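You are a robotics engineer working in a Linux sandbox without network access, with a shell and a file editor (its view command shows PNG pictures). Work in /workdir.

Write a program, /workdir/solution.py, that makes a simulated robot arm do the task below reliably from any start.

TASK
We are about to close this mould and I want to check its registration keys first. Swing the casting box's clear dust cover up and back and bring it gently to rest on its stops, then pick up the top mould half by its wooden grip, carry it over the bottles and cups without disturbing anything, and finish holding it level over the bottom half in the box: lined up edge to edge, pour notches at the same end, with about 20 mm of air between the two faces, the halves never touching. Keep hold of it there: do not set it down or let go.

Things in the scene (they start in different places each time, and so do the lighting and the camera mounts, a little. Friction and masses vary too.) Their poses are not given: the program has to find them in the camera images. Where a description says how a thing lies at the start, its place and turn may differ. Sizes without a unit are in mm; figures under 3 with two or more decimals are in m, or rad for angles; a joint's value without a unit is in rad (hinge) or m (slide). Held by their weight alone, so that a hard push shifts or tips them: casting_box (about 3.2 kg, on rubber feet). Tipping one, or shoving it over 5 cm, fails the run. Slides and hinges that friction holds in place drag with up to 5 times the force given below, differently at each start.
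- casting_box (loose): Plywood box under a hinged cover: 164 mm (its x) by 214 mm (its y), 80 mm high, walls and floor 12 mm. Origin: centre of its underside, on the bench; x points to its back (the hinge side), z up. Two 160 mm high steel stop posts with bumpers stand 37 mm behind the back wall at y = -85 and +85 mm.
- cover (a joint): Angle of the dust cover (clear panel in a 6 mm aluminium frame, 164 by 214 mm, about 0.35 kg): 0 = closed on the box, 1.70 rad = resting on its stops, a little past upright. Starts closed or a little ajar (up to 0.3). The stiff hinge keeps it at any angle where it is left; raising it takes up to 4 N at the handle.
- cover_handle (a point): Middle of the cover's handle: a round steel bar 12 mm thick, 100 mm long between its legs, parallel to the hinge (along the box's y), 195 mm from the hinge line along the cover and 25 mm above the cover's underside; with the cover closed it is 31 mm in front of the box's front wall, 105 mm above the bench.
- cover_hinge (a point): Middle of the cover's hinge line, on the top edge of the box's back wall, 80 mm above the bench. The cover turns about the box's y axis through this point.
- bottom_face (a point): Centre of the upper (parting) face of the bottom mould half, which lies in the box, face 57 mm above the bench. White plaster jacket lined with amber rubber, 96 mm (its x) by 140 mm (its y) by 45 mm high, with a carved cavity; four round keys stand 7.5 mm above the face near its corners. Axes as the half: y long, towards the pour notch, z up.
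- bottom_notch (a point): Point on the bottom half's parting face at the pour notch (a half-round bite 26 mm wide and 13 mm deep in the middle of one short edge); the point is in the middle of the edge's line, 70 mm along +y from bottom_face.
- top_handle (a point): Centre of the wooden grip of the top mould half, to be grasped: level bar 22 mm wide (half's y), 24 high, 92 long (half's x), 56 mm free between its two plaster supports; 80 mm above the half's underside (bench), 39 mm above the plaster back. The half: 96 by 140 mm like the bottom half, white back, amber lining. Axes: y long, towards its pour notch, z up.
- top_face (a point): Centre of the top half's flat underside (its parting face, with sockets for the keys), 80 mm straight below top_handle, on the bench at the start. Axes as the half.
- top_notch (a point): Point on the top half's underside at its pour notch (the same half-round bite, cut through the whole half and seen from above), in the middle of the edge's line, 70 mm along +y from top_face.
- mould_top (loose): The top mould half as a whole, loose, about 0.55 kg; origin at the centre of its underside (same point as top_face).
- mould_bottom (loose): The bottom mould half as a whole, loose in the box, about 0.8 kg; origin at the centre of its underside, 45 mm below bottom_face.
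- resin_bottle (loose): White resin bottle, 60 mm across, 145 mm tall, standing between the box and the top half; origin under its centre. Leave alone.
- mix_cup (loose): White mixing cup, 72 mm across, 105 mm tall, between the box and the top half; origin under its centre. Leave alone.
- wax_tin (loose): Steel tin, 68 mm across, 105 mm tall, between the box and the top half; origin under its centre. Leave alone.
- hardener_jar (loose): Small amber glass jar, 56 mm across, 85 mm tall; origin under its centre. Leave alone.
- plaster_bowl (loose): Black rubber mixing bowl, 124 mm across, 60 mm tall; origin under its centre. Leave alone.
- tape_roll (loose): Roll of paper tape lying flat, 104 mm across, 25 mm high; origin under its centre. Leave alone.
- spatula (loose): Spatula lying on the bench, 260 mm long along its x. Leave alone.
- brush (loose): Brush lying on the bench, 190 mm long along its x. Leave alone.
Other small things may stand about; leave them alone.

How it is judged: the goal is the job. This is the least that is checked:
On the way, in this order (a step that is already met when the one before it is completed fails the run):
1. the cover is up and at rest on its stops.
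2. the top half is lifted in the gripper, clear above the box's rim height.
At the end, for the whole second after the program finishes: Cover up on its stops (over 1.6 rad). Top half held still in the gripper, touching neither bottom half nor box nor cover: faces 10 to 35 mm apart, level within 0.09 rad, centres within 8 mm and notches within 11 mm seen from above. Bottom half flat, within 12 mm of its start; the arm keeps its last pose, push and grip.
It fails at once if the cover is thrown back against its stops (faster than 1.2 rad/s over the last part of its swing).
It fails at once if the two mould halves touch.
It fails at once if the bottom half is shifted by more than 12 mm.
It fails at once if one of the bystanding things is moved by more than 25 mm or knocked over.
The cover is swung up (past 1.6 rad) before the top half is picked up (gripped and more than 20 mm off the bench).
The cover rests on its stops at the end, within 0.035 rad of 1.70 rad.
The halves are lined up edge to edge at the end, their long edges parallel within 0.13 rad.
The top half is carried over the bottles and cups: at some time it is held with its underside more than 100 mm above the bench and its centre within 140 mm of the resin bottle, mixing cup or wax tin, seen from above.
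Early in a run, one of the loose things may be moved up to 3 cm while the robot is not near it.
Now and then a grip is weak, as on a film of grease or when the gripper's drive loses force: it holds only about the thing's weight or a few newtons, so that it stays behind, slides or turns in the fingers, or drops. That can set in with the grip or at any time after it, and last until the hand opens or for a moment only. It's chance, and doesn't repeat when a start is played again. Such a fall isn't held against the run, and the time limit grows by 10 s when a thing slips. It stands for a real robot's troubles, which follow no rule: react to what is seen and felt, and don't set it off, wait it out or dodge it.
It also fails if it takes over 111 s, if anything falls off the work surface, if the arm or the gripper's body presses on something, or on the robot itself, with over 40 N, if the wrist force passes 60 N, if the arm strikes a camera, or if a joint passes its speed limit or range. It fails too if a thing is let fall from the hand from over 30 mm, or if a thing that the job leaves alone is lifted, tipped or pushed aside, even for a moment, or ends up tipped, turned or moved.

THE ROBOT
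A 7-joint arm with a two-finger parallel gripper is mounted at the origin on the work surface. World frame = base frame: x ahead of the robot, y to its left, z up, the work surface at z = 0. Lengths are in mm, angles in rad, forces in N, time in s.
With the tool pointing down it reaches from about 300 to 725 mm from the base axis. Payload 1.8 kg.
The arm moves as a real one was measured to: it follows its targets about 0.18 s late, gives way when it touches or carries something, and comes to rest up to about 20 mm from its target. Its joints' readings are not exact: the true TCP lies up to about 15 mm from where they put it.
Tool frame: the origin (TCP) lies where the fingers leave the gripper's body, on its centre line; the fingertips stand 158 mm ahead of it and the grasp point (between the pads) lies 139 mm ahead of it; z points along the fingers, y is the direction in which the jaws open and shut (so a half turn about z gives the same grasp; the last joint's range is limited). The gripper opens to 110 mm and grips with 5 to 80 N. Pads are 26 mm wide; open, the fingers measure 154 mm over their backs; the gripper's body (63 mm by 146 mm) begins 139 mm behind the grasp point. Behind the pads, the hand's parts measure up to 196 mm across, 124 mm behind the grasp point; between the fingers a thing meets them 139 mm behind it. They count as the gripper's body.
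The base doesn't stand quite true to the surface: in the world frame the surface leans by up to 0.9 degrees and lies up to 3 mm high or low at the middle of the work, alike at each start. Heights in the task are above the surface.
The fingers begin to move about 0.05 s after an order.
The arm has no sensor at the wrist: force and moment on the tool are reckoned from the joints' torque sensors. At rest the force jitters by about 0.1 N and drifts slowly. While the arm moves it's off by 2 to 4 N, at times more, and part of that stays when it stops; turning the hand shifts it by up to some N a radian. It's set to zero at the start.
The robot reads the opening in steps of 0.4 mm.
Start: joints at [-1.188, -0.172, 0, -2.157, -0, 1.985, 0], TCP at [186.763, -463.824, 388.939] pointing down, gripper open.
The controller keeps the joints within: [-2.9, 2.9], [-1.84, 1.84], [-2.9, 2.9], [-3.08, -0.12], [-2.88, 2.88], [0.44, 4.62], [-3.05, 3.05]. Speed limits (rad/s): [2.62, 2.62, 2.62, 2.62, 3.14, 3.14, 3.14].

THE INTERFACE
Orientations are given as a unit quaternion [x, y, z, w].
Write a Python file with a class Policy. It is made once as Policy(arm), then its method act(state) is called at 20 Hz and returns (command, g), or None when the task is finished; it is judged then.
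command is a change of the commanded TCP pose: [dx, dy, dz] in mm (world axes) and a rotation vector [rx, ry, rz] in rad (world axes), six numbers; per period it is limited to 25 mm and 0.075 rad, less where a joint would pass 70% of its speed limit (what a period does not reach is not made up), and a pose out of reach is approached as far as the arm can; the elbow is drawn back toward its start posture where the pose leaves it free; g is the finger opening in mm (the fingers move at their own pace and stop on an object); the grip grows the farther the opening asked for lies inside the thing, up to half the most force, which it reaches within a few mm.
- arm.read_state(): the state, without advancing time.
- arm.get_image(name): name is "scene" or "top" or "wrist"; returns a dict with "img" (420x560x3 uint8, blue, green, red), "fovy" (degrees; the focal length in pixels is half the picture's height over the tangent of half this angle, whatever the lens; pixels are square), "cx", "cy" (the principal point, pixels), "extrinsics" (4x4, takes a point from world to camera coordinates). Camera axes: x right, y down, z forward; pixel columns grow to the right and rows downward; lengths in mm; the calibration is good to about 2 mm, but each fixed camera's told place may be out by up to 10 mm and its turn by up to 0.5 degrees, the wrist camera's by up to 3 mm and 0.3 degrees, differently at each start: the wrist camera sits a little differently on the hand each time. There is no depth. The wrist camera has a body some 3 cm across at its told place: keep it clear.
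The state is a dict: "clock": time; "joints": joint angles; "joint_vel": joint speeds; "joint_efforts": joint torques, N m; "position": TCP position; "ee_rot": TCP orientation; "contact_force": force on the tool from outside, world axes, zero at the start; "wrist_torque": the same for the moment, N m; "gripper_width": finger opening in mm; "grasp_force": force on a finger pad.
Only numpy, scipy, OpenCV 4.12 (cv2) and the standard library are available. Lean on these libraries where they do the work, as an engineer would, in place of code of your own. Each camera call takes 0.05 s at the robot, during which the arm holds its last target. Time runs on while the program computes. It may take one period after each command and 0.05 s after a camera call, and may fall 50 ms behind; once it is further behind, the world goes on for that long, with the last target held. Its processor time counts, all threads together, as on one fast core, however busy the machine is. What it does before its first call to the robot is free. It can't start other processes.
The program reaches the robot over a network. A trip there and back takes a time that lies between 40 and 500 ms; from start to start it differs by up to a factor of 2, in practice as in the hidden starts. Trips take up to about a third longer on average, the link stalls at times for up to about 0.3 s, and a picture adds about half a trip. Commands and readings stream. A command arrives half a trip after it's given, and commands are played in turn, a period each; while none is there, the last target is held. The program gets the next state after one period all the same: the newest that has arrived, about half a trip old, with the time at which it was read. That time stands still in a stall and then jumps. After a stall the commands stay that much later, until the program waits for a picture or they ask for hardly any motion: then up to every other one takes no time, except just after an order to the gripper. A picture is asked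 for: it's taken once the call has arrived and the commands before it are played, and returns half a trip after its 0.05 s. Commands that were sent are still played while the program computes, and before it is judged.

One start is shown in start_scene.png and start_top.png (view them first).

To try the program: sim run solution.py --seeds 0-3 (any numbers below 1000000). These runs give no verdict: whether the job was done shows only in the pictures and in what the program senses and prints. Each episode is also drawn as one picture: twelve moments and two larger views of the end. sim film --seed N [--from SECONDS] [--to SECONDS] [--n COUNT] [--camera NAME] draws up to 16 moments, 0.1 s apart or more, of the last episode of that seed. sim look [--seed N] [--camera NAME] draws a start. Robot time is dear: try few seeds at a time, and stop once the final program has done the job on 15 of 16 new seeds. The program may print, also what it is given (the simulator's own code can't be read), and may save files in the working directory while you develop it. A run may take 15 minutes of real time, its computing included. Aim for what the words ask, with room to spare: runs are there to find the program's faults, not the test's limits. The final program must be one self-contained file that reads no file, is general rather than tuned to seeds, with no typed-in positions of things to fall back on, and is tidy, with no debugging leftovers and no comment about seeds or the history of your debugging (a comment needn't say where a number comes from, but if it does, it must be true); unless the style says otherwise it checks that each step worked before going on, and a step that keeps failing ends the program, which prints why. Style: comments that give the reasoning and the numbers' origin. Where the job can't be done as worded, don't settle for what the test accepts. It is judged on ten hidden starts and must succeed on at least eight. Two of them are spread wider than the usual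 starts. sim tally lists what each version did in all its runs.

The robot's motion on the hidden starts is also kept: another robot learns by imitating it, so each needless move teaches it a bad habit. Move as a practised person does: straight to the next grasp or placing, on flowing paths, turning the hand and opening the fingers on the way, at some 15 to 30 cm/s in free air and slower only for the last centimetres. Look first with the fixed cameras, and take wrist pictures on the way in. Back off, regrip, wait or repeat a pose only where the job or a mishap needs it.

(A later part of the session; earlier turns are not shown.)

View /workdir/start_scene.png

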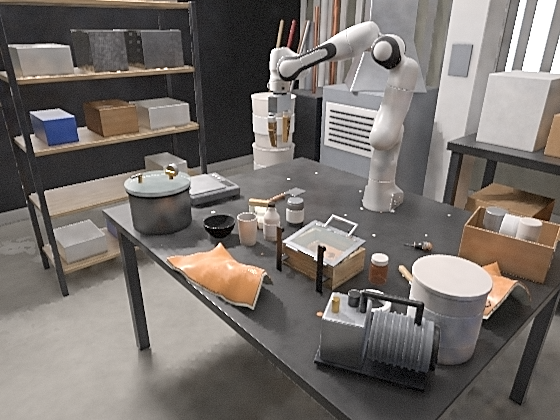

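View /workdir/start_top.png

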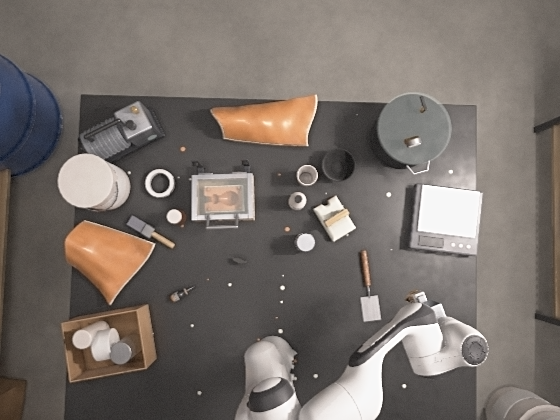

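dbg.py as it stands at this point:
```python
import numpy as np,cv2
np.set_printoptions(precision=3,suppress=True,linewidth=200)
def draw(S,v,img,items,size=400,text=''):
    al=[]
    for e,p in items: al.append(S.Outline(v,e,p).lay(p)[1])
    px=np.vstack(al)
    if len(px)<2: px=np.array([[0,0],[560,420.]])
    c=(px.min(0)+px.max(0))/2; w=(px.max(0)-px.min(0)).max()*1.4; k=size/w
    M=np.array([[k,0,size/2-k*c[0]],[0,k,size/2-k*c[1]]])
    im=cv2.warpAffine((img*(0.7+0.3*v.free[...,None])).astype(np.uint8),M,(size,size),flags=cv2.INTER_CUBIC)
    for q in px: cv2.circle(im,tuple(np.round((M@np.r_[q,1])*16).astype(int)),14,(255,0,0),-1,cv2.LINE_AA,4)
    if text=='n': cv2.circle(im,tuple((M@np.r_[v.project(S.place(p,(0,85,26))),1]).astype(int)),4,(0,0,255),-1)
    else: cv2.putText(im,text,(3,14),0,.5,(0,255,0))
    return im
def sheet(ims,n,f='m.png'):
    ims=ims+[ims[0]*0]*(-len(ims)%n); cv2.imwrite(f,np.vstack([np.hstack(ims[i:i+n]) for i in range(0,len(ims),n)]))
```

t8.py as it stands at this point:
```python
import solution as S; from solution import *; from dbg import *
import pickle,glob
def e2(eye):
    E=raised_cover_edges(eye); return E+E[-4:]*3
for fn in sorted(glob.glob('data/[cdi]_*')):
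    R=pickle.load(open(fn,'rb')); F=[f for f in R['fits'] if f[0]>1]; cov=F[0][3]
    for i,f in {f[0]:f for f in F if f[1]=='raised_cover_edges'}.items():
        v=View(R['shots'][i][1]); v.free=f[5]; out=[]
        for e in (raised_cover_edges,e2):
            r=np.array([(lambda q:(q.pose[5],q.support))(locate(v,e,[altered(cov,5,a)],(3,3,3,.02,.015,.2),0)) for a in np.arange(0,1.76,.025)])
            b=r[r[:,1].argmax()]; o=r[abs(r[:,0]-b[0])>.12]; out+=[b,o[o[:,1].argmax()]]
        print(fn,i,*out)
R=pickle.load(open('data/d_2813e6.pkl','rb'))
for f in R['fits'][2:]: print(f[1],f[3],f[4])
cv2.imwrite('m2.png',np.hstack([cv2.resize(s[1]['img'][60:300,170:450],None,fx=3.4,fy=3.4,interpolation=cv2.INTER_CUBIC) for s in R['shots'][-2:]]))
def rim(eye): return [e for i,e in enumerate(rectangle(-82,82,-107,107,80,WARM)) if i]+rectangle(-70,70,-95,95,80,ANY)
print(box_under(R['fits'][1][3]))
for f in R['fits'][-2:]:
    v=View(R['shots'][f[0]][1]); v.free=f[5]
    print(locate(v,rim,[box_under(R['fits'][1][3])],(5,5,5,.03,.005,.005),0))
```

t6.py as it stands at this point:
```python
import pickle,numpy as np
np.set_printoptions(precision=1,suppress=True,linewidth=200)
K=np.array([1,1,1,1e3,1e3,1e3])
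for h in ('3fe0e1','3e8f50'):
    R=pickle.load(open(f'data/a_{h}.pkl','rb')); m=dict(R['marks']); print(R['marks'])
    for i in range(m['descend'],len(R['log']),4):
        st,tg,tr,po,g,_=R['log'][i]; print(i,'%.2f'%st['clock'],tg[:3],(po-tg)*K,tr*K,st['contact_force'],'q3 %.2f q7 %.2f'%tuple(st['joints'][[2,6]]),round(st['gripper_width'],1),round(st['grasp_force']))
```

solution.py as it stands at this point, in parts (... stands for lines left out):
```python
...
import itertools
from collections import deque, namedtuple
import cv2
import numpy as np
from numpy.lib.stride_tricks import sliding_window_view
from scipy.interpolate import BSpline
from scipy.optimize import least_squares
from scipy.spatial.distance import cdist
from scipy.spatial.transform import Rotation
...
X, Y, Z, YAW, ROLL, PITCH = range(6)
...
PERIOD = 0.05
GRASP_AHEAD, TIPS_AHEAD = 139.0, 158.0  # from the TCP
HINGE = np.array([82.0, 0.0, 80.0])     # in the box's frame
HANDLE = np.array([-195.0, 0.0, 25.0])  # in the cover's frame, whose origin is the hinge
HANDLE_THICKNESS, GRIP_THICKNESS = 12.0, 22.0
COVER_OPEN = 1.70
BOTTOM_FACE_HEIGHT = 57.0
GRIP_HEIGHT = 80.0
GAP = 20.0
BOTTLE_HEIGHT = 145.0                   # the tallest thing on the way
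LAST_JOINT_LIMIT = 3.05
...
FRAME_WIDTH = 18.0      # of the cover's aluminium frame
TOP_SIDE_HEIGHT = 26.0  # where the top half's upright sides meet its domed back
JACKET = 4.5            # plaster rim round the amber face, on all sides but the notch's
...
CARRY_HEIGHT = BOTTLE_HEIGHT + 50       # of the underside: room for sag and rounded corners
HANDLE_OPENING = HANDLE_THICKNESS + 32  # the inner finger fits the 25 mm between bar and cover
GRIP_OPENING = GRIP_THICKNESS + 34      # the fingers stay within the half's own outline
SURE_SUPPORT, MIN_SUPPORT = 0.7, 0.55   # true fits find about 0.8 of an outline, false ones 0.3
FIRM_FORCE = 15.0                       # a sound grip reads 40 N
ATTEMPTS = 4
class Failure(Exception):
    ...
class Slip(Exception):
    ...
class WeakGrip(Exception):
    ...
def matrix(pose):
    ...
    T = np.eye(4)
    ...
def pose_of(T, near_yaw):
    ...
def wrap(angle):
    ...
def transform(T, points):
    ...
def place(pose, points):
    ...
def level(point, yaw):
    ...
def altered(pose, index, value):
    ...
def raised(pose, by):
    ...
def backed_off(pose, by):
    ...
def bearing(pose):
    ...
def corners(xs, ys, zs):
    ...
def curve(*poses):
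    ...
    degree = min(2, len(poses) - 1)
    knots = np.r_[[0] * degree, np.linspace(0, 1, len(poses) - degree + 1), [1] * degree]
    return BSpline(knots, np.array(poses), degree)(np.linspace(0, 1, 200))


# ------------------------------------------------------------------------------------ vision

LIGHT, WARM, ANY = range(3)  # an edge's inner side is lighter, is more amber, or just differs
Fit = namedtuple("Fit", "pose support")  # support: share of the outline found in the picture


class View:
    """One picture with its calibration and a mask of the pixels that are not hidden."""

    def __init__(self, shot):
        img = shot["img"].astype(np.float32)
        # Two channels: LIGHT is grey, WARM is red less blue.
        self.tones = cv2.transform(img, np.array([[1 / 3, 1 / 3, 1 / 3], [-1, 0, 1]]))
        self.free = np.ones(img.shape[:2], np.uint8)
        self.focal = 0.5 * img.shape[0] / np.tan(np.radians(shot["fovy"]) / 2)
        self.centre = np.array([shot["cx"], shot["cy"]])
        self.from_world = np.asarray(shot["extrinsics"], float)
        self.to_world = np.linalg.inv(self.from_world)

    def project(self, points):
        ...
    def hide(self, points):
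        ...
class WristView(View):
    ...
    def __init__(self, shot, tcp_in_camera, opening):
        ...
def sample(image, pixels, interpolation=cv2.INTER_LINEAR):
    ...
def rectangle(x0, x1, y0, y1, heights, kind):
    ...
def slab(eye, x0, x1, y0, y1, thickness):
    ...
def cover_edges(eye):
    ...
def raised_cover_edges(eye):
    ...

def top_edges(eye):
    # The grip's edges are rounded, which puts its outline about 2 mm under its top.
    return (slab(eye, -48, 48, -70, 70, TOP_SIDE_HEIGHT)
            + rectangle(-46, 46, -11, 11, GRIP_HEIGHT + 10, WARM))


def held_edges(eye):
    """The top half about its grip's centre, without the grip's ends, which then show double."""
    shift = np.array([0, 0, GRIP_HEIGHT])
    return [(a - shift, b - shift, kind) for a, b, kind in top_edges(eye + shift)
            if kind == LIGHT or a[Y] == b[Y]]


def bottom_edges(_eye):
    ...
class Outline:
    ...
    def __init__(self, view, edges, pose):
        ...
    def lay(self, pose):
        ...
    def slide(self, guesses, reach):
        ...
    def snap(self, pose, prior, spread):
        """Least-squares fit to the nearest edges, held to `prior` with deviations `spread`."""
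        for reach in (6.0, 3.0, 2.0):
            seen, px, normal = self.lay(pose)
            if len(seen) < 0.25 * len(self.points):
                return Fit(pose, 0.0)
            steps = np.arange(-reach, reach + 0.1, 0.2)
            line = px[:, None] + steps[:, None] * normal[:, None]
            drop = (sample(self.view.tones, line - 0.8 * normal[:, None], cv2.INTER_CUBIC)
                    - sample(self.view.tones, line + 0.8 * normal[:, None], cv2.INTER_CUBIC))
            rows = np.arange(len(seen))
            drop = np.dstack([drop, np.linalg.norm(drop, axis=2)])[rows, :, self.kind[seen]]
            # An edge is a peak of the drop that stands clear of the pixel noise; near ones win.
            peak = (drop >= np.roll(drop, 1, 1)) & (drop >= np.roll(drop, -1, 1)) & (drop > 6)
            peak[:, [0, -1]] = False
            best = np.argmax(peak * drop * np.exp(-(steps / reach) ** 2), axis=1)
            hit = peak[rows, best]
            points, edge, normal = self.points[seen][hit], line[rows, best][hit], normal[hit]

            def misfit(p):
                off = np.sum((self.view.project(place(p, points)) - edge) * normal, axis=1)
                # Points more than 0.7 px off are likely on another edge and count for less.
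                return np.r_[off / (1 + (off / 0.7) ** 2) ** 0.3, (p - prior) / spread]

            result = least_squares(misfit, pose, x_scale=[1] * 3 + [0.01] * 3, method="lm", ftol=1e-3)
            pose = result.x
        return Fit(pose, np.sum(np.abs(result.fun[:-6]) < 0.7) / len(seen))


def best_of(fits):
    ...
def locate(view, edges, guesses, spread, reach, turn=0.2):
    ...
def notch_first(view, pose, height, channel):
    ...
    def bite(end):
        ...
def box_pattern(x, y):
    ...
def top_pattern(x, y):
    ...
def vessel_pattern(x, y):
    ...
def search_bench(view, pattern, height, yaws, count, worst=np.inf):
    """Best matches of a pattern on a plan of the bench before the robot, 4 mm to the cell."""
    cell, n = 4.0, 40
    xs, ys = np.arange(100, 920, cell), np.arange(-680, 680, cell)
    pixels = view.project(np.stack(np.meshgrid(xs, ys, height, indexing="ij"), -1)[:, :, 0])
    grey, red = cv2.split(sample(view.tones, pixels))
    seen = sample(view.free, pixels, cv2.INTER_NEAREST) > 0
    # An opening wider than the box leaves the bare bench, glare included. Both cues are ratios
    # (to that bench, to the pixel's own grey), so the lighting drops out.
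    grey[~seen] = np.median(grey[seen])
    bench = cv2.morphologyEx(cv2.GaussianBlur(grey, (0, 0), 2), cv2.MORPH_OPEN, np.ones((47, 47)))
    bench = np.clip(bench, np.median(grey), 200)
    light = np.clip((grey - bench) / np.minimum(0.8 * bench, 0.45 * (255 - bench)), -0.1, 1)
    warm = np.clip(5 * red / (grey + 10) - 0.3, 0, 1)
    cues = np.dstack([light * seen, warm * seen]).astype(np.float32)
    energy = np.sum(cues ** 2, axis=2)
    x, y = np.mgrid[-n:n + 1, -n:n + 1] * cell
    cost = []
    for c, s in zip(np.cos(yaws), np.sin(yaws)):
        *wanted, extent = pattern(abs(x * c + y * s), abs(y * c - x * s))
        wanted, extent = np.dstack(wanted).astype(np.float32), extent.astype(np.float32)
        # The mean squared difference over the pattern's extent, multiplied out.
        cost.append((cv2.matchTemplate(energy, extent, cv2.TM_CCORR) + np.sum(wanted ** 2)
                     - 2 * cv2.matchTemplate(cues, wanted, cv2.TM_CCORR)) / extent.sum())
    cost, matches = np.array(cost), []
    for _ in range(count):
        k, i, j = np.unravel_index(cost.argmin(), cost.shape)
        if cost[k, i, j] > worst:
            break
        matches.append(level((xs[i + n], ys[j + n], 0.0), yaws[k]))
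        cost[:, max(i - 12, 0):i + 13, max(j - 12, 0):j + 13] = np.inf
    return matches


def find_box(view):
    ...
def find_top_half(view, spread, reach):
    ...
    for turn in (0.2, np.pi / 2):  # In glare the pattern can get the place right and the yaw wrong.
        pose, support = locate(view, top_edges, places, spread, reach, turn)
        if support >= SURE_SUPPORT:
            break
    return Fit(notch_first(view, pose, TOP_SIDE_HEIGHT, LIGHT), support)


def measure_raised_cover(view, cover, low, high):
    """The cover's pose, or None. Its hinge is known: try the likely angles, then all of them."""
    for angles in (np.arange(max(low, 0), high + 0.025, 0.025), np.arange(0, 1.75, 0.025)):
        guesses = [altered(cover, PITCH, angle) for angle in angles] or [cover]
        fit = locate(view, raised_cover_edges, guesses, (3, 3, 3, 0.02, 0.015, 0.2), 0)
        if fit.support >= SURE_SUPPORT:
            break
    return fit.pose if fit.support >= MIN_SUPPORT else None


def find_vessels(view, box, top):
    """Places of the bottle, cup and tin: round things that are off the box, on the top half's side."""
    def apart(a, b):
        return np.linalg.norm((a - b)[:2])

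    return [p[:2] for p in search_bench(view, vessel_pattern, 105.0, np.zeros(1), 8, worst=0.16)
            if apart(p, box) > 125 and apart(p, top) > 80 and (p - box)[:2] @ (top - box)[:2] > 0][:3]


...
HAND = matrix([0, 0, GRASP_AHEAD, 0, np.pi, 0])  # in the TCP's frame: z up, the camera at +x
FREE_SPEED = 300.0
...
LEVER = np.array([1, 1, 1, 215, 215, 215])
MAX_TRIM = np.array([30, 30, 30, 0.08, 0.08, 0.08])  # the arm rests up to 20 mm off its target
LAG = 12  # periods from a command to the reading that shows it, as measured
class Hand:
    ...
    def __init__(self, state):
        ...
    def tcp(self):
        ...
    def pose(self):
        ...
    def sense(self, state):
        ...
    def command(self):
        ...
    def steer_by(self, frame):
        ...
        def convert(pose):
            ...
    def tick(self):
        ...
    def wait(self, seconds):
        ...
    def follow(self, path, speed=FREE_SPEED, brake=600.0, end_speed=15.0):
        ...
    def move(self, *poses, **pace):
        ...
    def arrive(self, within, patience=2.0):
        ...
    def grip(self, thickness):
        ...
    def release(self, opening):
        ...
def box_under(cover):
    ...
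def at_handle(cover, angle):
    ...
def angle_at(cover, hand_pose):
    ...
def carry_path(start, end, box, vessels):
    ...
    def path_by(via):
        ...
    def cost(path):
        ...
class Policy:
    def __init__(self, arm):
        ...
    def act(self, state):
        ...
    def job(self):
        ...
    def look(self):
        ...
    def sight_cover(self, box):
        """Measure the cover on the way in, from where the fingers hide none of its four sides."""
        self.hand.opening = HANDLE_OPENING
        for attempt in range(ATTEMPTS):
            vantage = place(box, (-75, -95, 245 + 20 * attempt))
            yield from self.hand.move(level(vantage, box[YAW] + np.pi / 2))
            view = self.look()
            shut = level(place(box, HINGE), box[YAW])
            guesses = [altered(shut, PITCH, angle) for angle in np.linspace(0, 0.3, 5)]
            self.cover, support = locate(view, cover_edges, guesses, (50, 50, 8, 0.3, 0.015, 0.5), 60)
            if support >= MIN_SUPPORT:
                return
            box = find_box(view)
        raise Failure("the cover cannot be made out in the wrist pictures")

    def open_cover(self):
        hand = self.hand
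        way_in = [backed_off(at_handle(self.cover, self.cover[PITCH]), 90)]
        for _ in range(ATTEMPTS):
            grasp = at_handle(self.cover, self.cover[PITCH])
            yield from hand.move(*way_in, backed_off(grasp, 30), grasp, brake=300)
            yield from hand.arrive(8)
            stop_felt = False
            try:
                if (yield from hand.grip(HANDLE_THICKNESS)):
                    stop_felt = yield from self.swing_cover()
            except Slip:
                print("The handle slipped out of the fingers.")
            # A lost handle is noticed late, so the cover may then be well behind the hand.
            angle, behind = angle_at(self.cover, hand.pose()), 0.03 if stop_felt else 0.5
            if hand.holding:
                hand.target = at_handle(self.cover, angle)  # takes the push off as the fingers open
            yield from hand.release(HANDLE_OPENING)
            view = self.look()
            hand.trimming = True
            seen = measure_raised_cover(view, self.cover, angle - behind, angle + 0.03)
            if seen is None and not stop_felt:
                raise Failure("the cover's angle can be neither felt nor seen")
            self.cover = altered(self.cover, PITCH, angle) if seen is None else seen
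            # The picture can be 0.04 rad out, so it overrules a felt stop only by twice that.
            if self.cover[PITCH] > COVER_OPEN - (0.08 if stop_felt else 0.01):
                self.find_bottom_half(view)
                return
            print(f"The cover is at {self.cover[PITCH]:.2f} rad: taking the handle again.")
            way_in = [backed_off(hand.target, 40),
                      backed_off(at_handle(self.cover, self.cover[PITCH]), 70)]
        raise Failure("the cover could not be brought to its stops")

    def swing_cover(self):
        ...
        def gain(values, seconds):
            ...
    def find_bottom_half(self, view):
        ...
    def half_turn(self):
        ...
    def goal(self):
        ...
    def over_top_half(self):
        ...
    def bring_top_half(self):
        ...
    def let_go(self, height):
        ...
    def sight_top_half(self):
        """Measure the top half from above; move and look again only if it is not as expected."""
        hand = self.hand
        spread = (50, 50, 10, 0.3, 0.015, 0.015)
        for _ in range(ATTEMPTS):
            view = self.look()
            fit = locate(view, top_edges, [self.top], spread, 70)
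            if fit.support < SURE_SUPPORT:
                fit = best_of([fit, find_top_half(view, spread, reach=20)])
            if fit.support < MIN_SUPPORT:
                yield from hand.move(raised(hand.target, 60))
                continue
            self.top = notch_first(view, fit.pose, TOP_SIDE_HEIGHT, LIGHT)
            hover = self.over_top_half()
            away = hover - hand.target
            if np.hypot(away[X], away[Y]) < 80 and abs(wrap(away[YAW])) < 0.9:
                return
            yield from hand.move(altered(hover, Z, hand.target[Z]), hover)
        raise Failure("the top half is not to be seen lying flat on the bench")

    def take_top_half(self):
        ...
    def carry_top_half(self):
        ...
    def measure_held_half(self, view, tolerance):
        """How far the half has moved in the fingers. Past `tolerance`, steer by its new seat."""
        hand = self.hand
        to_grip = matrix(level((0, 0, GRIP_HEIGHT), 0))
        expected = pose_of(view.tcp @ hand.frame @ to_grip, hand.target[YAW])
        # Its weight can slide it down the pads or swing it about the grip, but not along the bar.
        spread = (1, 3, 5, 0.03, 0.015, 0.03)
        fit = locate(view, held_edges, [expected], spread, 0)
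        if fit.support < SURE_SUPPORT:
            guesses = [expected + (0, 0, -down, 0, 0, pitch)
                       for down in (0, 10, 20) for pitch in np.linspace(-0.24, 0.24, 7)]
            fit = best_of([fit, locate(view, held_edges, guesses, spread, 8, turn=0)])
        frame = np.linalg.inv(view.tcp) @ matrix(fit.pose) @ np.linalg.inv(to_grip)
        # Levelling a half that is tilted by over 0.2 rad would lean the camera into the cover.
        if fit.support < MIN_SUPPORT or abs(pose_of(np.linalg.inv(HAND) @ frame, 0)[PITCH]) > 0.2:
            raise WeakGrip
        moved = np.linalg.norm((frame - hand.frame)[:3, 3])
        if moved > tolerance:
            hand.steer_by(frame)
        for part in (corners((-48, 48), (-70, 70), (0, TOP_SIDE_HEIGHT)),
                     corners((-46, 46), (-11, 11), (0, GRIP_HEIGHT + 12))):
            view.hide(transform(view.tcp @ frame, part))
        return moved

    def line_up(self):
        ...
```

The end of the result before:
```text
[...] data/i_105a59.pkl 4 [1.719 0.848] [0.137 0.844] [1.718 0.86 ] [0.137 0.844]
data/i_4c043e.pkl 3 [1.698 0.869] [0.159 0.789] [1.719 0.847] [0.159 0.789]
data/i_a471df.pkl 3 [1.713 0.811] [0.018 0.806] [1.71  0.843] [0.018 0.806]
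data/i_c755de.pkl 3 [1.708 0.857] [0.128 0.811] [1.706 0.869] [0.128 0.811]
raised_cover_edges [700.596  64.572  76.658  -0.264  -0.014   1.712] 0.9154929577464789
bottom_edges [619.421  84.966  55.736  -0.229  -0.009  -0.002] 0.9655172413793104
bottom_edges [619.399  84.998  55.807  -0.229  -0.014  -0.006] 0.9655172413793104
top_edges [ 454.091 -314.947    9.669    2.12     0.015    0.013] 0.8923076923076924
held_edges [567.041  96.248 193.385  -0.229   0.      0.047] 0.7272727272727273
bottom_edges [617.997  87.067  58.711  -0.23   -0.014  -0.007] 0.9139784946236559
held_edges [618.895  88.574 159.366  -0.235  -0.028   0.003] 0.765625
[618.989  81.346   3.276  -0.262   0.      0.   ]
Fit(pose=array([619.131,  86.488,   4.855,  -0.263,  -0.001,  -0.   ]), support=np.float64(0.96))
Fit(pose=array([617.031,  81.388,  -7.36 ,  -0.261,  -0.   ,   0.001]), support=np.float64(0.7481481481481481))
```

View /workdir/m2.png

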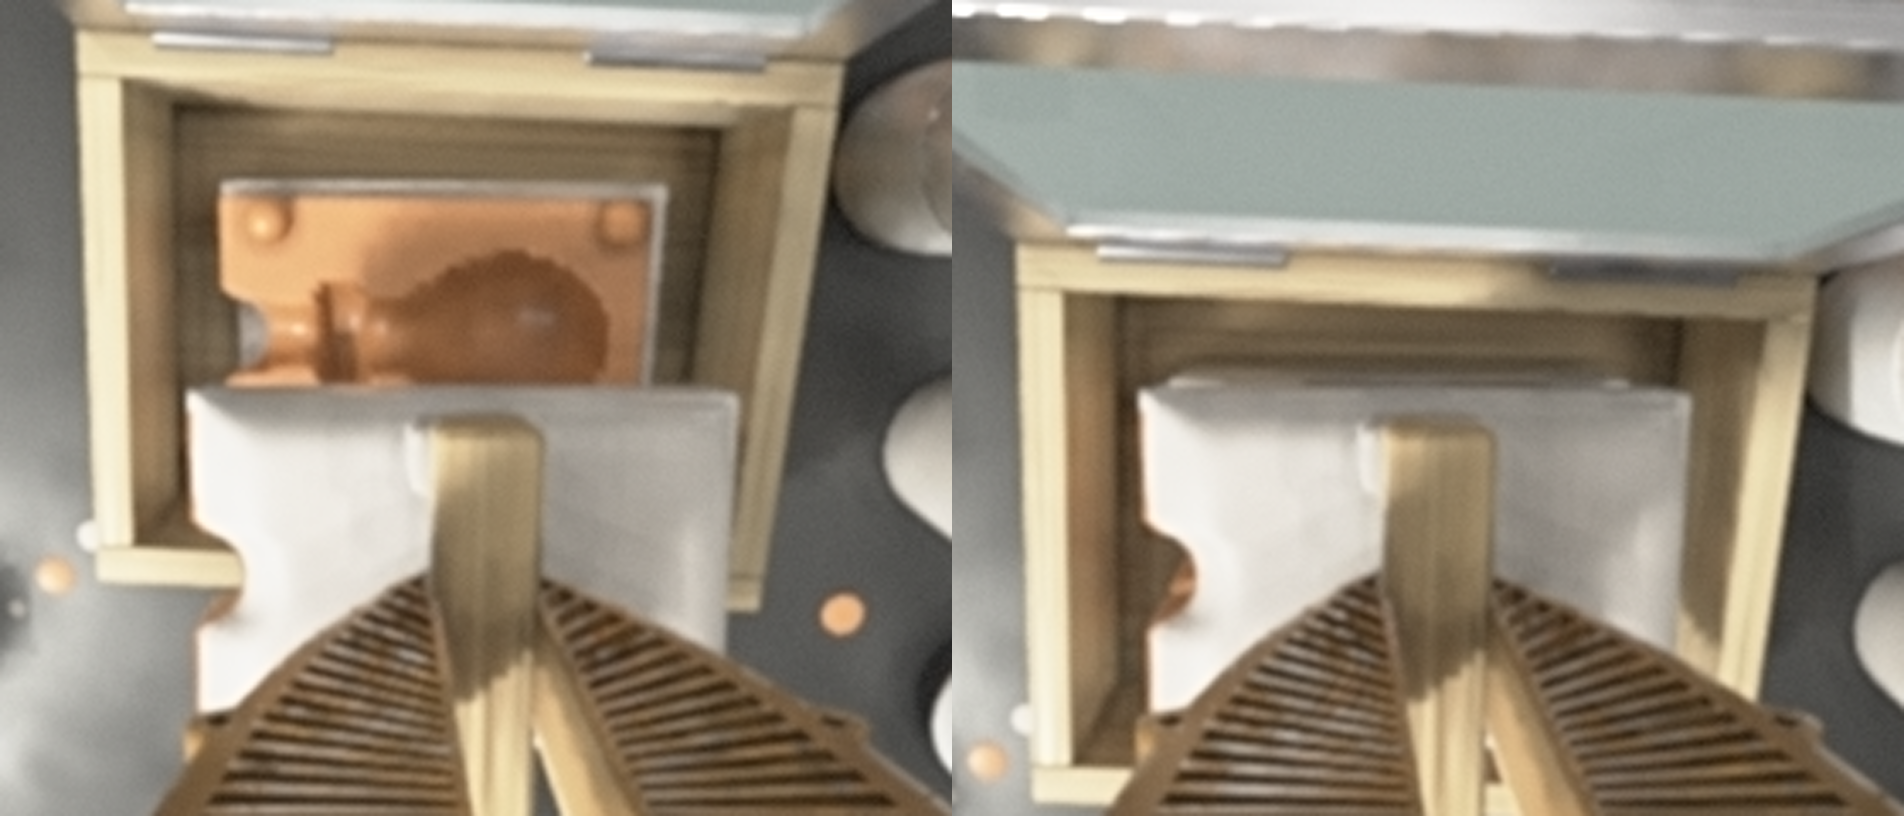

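```bash
cd /workdir; python3 - <<'E'
s=open('solution.py').read()
def rep(a,b):
    global s
    assert s.count(a)==1,a
    s=s.replace(a,b)
a=s.index('def measure_raised_cover'); b=s.index('def find_vessels')
s=s[:a]+'''def measure_raised_cover(view, cover, hand_angle):
    """The cover's pose after a swing that was cut short with the hand at `hand_angle`.

    Its hinge is known. It lies no lower than it did, and no farther behind the hand than the
    fingers can travel before their loss shows. Other angles could match the box's rim instead.
    """
    low = max(min(cover[PITCH], hand_angle) - 0.1, hand_angle - 0.5, -0.02)
    angles = np.arange(low, max(low, hand_angle) + 0.1, 0.025)
    guesses = [altered(cover, PITCH, angle) for angle in angles]
    fit = locate(view, raised_cover_edges, guesses, (3, 3, 3, 0.02, 0.015, 0.2), 0)
    if fit.support < MIN_SUPPORT:
        raise Failure("the cover's angle can be neither felt nor seen")
    return fit.pose


'''+s[b:]
a=s.index('            # A lost handle is noticed late'); b=s.index('            print(f"The cover is at')
s=s[:a]+'''            angle = angle_at(self.cover, hand.pose())
            if hand.holding:
                hand.target = at_handle(self.cover, angle)  # takes the push off as the fingers open
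            yield from hand.release(HANDLE_OPENING)
            view = self.look()
            hand.trimming = True
            # A felt stop is better evidence than the picture, which can be 0.04 rad out.
            if not stop_felt:
                self.cover = measure_raised_cover(view, self.cover, angle)
            if stop_felt or self.cover[PITCH] > COVER_OPEN - 0.01:
                self.find_bottom_half(view)
                return
'''+s[b:]
rep("place(box, (-75, -95, 245 + 20 * attempt))","place(box, (-75, -82, 255 + 20 * attempt))")
open('solution.py','w').write(s)
E
cat > t9.py <<'E'
import solution as S; from solution import *; from dbg import *
import pickle,glob,types
orig=S.held_edges
def e2(eye): return [(a,b,ANY if k==LIGHT else k) for a,b,k in orig(eye)]
G=matrix(level((0,0,80),0)); sp=(1, 3, 5, 0.03, 0.015, 0.03)
for fn in sorted(glob.glob('data/[cdi]_*')):
    R=pickle.load(open(fn,'rb')); f=[f for f in R['fits'] if f[1]=='held_edges'][0]
    v=View(R['shots'][f[0]][1]); v.free=f[5]; g=f[2][0]; out=[]
    face=lambda p:transform(np.linalg.inv(matrix(g)),place(p,(0,0,-80)))+(0,0,80)
    v2=View(R['shots'][f[0]][1]); v2.free=f[5]; im=R['shots'][f[0]][1]['img'].astype(np.float32); v2.tones[...,0]=im[...,0]
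    for vv,e in ((v,orig),(v2,orig)):
        q=locate(vv,e,[g],sp,0); out+=['|',face(q.pose).round(1),round(q.support,2)]
        for d,p in ((10,0),(0,.12),(0,-.12),(15,.2),(5,-.06)):
            h=g+(0,0,d,0,0,p); q0=locate(vv,e,[h],sp,0)
            q1=locate(vv,e,[h+(0,0,-dn,0,0,pi) for dn in (0,10,20) for pi in np.linspace(-.24,.24,7)],sp,8,0)
            out+=['%.2f/%.0f/%.0f'%(q0.support,np.linalg.norm(face(q0.pose)-face(q.pose)),np.linalg.norm(face(q1.pose)-face(q.pose)))]
    print(*out)
E
python3 t9.py
```

```text
| [-2.4  2.1 -3.9] 0.9 0.65/7/0 0.84/3/0 0.50/10/0 0.29/24/0 0.62/8/1 | [-2.3  2.1 -4. ] 0.9 0.67/6/0 0.85/3/0 0.54/9/0 0.30/24/0 0.58/7/0
| [-1.5  3.5 -4.7] 0.89 0.71/10/0 0.52/12/0 0.33/10/0 0.30/17/2 0.71/9/0 | [-1.4  3.5 -4.5] 0.89 0.73/10/0 0.48/8/0 0.48/8/0 0.22/19/0 0.69/9/0
| [-1.4 -0.9 -4.2] 0.85 0.87/0/1 0.73/3/2 0.53/9/2 0.43/19/2 0.85/0/2 | [-1.4 -1.  -4.3] 0.85 0.88/1/1 0.70/3/2 0.54/9/2 0.38/19/0 0.88/0/0
| [-2.2 -0.3 -3. ] 0.87 0.86/1/0 0.87/3/1 0.55/8/1 0.44/21/1 0.70/2/1 | [-2.3 -0.2 -2.8] 0.9 0.91/0/0 0.83/2/1 0.55/8/1 0.40/21/0 0.89/0/1
| [ 0.8  2.  -3. ] 0.73 0.65/9/1 0.76/12/1 0.53/4/1 0.47/19/12 0.71/9/12 | [ 0.7  1.9 -2.9] 0.72 0.65/9/1 0.77/12/0 0.58/4/0 0.44/18/1 0.65/8/1
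| [-1.5  1.  -2.6] 0.89 0.86/0/0 0.66/4/1 0.52/8/1 0.42/24/0 0.89/0/0 | [-1.5  0.9 -2.9] 0.89 0.86/1/0 0.72/4/1 0.51/8/1 0.43/23/0 0.89/0/0
| [ 1.5  0.5 -3.9] 0.87 0.82/1/2 0.46/15/10 0.50/7/10 0.30/18/0 0.84/0/9 | [ 1.5  0.4 -4.1] 0.85 0.81/2/0 0.46/15/10 0.50/7/11 0.33/17/0 0.85/0/9
| [ 1.5  0.4 -5.4] 0.79 0.79/6/6 0.71/7/1 0.43/10/1 0.18/24/5 0.75/3/0 | [ 1.6  0.5 -5.1] 0.85 0.77/3/1 0.69/7/0 0.40/7/0 0.18/24/0 0.76/3/1
| [-2.1 -1.4 -4.9] 0.77 0.77/0/1 0.58/8/1 0.56/10/1 0.35/19/1 0.55/6/2 | [-2.  -1.4 -4.8] 0.81 0.83/0/1 0.55/7/1 0.48/10/1 0.31/19/0 0.54/6/2
| [-2.4  0.1 -2.2] 0.8 0.80/0/4 0.82/3/3 0.56/8/3 0.52/15/1 0.54/7/4 | [-2.5  0.1 -2.3] 0.83 0.83/0/0 0.88/3/0 0.54/7/0 0.52/15/0 0.55/7/2
| [ 0.5 -0.4 -4.4] 0.81 0.81/1/0 0.74/7/2 0.49/9/2 0.39/21/0 0.79/0/2 | [ 0.4 -0.4 -4.6] 0.82 0.84/0/0 0.65/7/2 0.53/9/2 0.47/16/2 0.82/0/2
| [-1.2  2.7 -3.9] 0.89 0.68/12/0 0.88/4/0 0.47/9/0 0.30/24/0 0.69/10/0 | [-1.1  2.7 -3.9] 0.89 0.67/12/0 0.89/3/1 0.47/8/1 0.23/24/0 0.64/11/0
| [-2.1 -0.  -4.6] 0.91 0.91/0/0 0.73/2/0 0.44/12/0 0.41/20/0 0.91/0/0 | [-2.  -0.  -4.6] 0.91 0.91/0/0 0.84/2/0 0.50/9/0 0.41/20/0 0.91/0/0
| [ 1.2 -1.8 -5.7] 0.85 0.78/2/0 0.66/9/0 0.47/10/0 0.32/21/0 0.78/1/0 | [ 1.2 -1.9 -6. ] 0.9 0.81/2/0 0.69/10/0 0.44/10/0 0.25/22/0 0.81/1/1
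| [-2.1  1.4 -6. ] 0.88 0.55/19/0 0.69/10/0 0.46/12/0 0.28/27/0 0.75/2/0 | [-2.   1.4 -6. ] 0.91 0.59/19/0 0.68/10/0 0.46/12/0 0.22/26/0 0.89/0/0
| [-2.9  1.  -3.2] 0.83 0.65/5/2 0.91/3/3 0.52/10/3 0.42/22/3 0.53/6/3 | [-2.8  1.  -3.3] 0.91 0.67/6/2 0.89/3/2 0.49/9/2 0.45/22/2 0.60/4/2
```

```bash
cd /workdir; python3 - <<'E'
s=open('solution.py').read()
def rep(a,b):
    global s
    assert s.count(a)==1,a
    s=s.replace(a,b)
rep("LIGHT, WARM, ANY = range(3)  # an edge's inner side is lighter, is more amber, or just differs","LIGHT, WARM, WHITE, ANY = range(4)  # an edge's inside is lighter, more amber, whiter, or different")
rep('''        # Two channels: LIGHT is grey, WARM is red less blue.
        self.tones = cv2.transform(img, np.array([[1 / 3, 1 / 3, 1 / 3], [-1, 0, 1]]))''','''        # LIGHT is grey, WARM is red less blue, WHITE is blue, which amber and wood lack.
        self.tones = cv2.transform(img, np.array([[1 / 3, 1 / 3, 1 / 3], [-1, 0, 1], [1, 0, 0]]))''')
rep("np.linalg.norm(drop, axis=2)])[rows, :, self.kind[seen]]","np.hypot(drop[..., LIGHT], drop[..., WARM])])\n            drop = drop[rows, :, self.kind[seen]]")
rep("grey, red = cv2.split","grey, red, _ = cv2.split")
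rep('''    """The top half about its grip's centre, without the grip's ends, which then show double."""''','''    """The top half over the box, about its grip's centre. The grip's ends show double: left out."""''')
rep('''    return [(a - shift, b - shift, kind) for a, b, kind in top_edges(eye + shift)
            if kind == LIGHT or a[Y] == b[Y]]''','''    return [(a - shift, b - shift, WHITE if kind == LIGHT else kind)
            for a, b, kind in top_edges(eye + shift) if kind == LIGHT or a[Y] == b[Y]]''')
rep('''        if fit.support < SURE_SUPPORT:
            guesses = [expected + (0, 0, -down, 0, 0, pitch)
                       for down in (0, 10, 20) for pitch in np.linspace(-0.24, 0.24, 7)]
            fit = best_of([fit, locate(view, held_edges, guesses, spread, 8, turn=0)])
''','''        guesses = [expected + (0, 0, -down, 0, 0, pitch)
                   for down in (2, 14) for pitch in np.linspace(-0.21, 0.21, 7)]
        slid = locate(view, held_edges, guesses, spread, 0)
        if slid.support > fit.support + 0.08:  # more than fits of the same edges differ by
            fit = slid
''')
open('solution.py','w').write(s)
E
cat > t9.py <<'E'
import solution as S; from solution import *; from dbg import *
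import pickle,glob,types,time
G=matrix(level((0,0,-80),0))
for fn in sorted(glob.glob('data/[cdi]_*')):
    R=pickle.load(open(fn,'rb')); out=[]
    M=R['shots'][0][1]['extrinsics']@Hand(R['log'][0][0]).tcp()
    for f in [f for f in R['fits'] if f[1]=='held_edges'][:2]:
        ref=None; o=[]
        for d,p in ((None,0),(10,0),(18,0),(0,.12),(0,-.12),(15,.15),(5,-.06)):
            v=WristView(R['shots'][f[0]][1],M,20); P=Policy(None); P.hand=Hand(R['log'][0][0])
            P.hand.frame=np.linalg.inv(v.tcp)@matrix(f[2][0] if d is None else f[3]+(0,0,d,0,0,p))@G; t=time.time()
            try: m=P.measure_held_half(v,0)
            except WeakGrip: o.append(-1); continue
            if ref is None: ref=P.hand.frame; o.append(m)
            else: o.append(np.linalg.norm((P.hand.frame-ref)[:3,3]))
        out.append(np.round(o,1))
    print(*out,round(time.time()-t,2))
# gap seen from the side by the scene camera
def rim(eye): return [e for i,e in enumerate(rectangle(-82,82,-107,107,80,WARM)) if i]+rectangle(-70,70,-95,95,80,ANY)
def shell(eye): return rectangle(-82,82,-107,107,[80,2,80,80],WARM)[1:]+[((-82,107,0),(-82,107,80),ANY),((82,107,0),(82,107,80),ANY)]+rectangle(-70,70,-95,95,80,ANY)[1:3]
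ims=[]
for h,box,top in(('3fe0e1',(517.7,139.9,7.0,-.365,0,0),(522.97,144.03,82.3,-.347,-.012,.015)),('3e8f50',(582.5,56,4.8,.13,0,0),(586,55.2,81.9,.166,-.007,0))):
    R=pickle.load(open(f'data/a_{h}.pkl','rb')); d=[s for s in R['shots'] if s[0]=='scene'][-1][1]; v=View(d); box=np.array(box)
    f=locate(v,shell,[box],(15,15,8,.02,.005,.005),10,0); print(f); T=pose_of(matrix(f.pose)@np.linalg.inv(matrix(box))@matrix(np.array(top)),0)
    ims.append(draw(S,v,d['img'],[(shell,f.pose),(lambda e:rectangle(-48,48,-70,70,26,0)[1:3]+rectangle(-48,48,-70,70,0,0)[1:2],T)],950))
sheet(ims,2)
E
python3 t9.py
```

View /workdir/m.png

```text
[5.1 0.1 3.4 2.6 0.6 0.3 0.2] [2.5 0.8 1.1 0.6 0.3 6.4 0.6] 0.12
[5.8 0.3 0.3 1.  1.  0.4 0.3] [0.4 0.2 0.3 0.2 6.4 0.3 0.3] 0.13
[4.6 0.2 0.4 0.4 0.7 0.6 0.2] [1.6 0.9 0.4 0.1 0.1 0.2 0.6] 0.12
[3.6 0.1 0.2 2.6 0.4 3.2 0.1] [3.3 0.3 0.1 0.4 0.3 0.1 0.2] 0.12
[ 3.5  0.5 12.3 11.9  1.2 13.2  0.7] [0.7 0.6 4.3 4.4 4.6 4.3 0.4] 0.12
[3.4 0.4 0.3 0.1 0.1 0.6 0.3] [0.1 0.7 0.3 0.8 5.2 0.7 0.3] 0.12
[4.3 0.4 0.2 9.3 0.4 0.5 0.1] [3.4 0.9 1.  0.4 1.1 0.4 1.9] 0.12
[5.6 0.5 0.2 0.7 0.5 0.6 0.3] [0.9 0.6 0.5 0.4 0.8 0.3 0.2] 0.12
[5.4 0.1 0.3 0.8 0.5 0.4 0.1] [3.1 0.6 0.9 0.9 0.9 0.9 1. ] 0.13
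[3.4 0.4 3.9 3.1 2.9 4.1 0.1] [1.9 0.4 5.7 4.9 0.3 5.7 0.9] 0.12
[4.6 0.1 0.1 6.9 0.4 0.3 0.1] [1.8 0.6 5.1 5.2 5.1 5.1 0.1] 0.12
[4.9 0.1 0.3 1.  0.9 0.4 0.1] [2.6 0.5 0.3 6.4 0.1 0.6 0.3] 0.12
[5.  0.1 0.5 2.1 0.3 0.3 0.2] [2.3 0.4 0.1 0.5 0.1 0.4 0.2] 0.12
[6.4 0.3 0.3 0.2 0.2 0.2 0.1] [0.3 0.5 0.1 0.1 0.2 0.7 0.2] 0.13
[6.5 0.2 0.2 0.1 0.3 0.4 0.1] [0.5 0.4 0.6 0.6 0.8 1.  0.6] 0.12
[4.4 0.1 3.3 2.3 0.3 3.1 0.1] [1.5 0.5 5.  3.9 5.  5.1 0.3] 0.13
Fit(pose=array([503.722, 151.822,  13.421,  -0.379,  -0.005,   0.003]), support=np.float64(0.74))
Fit(pose=array([591.631,  73.641,  -1.452,   0.144,   0.001,   0.   ]), support=np.float64(0.725))
```

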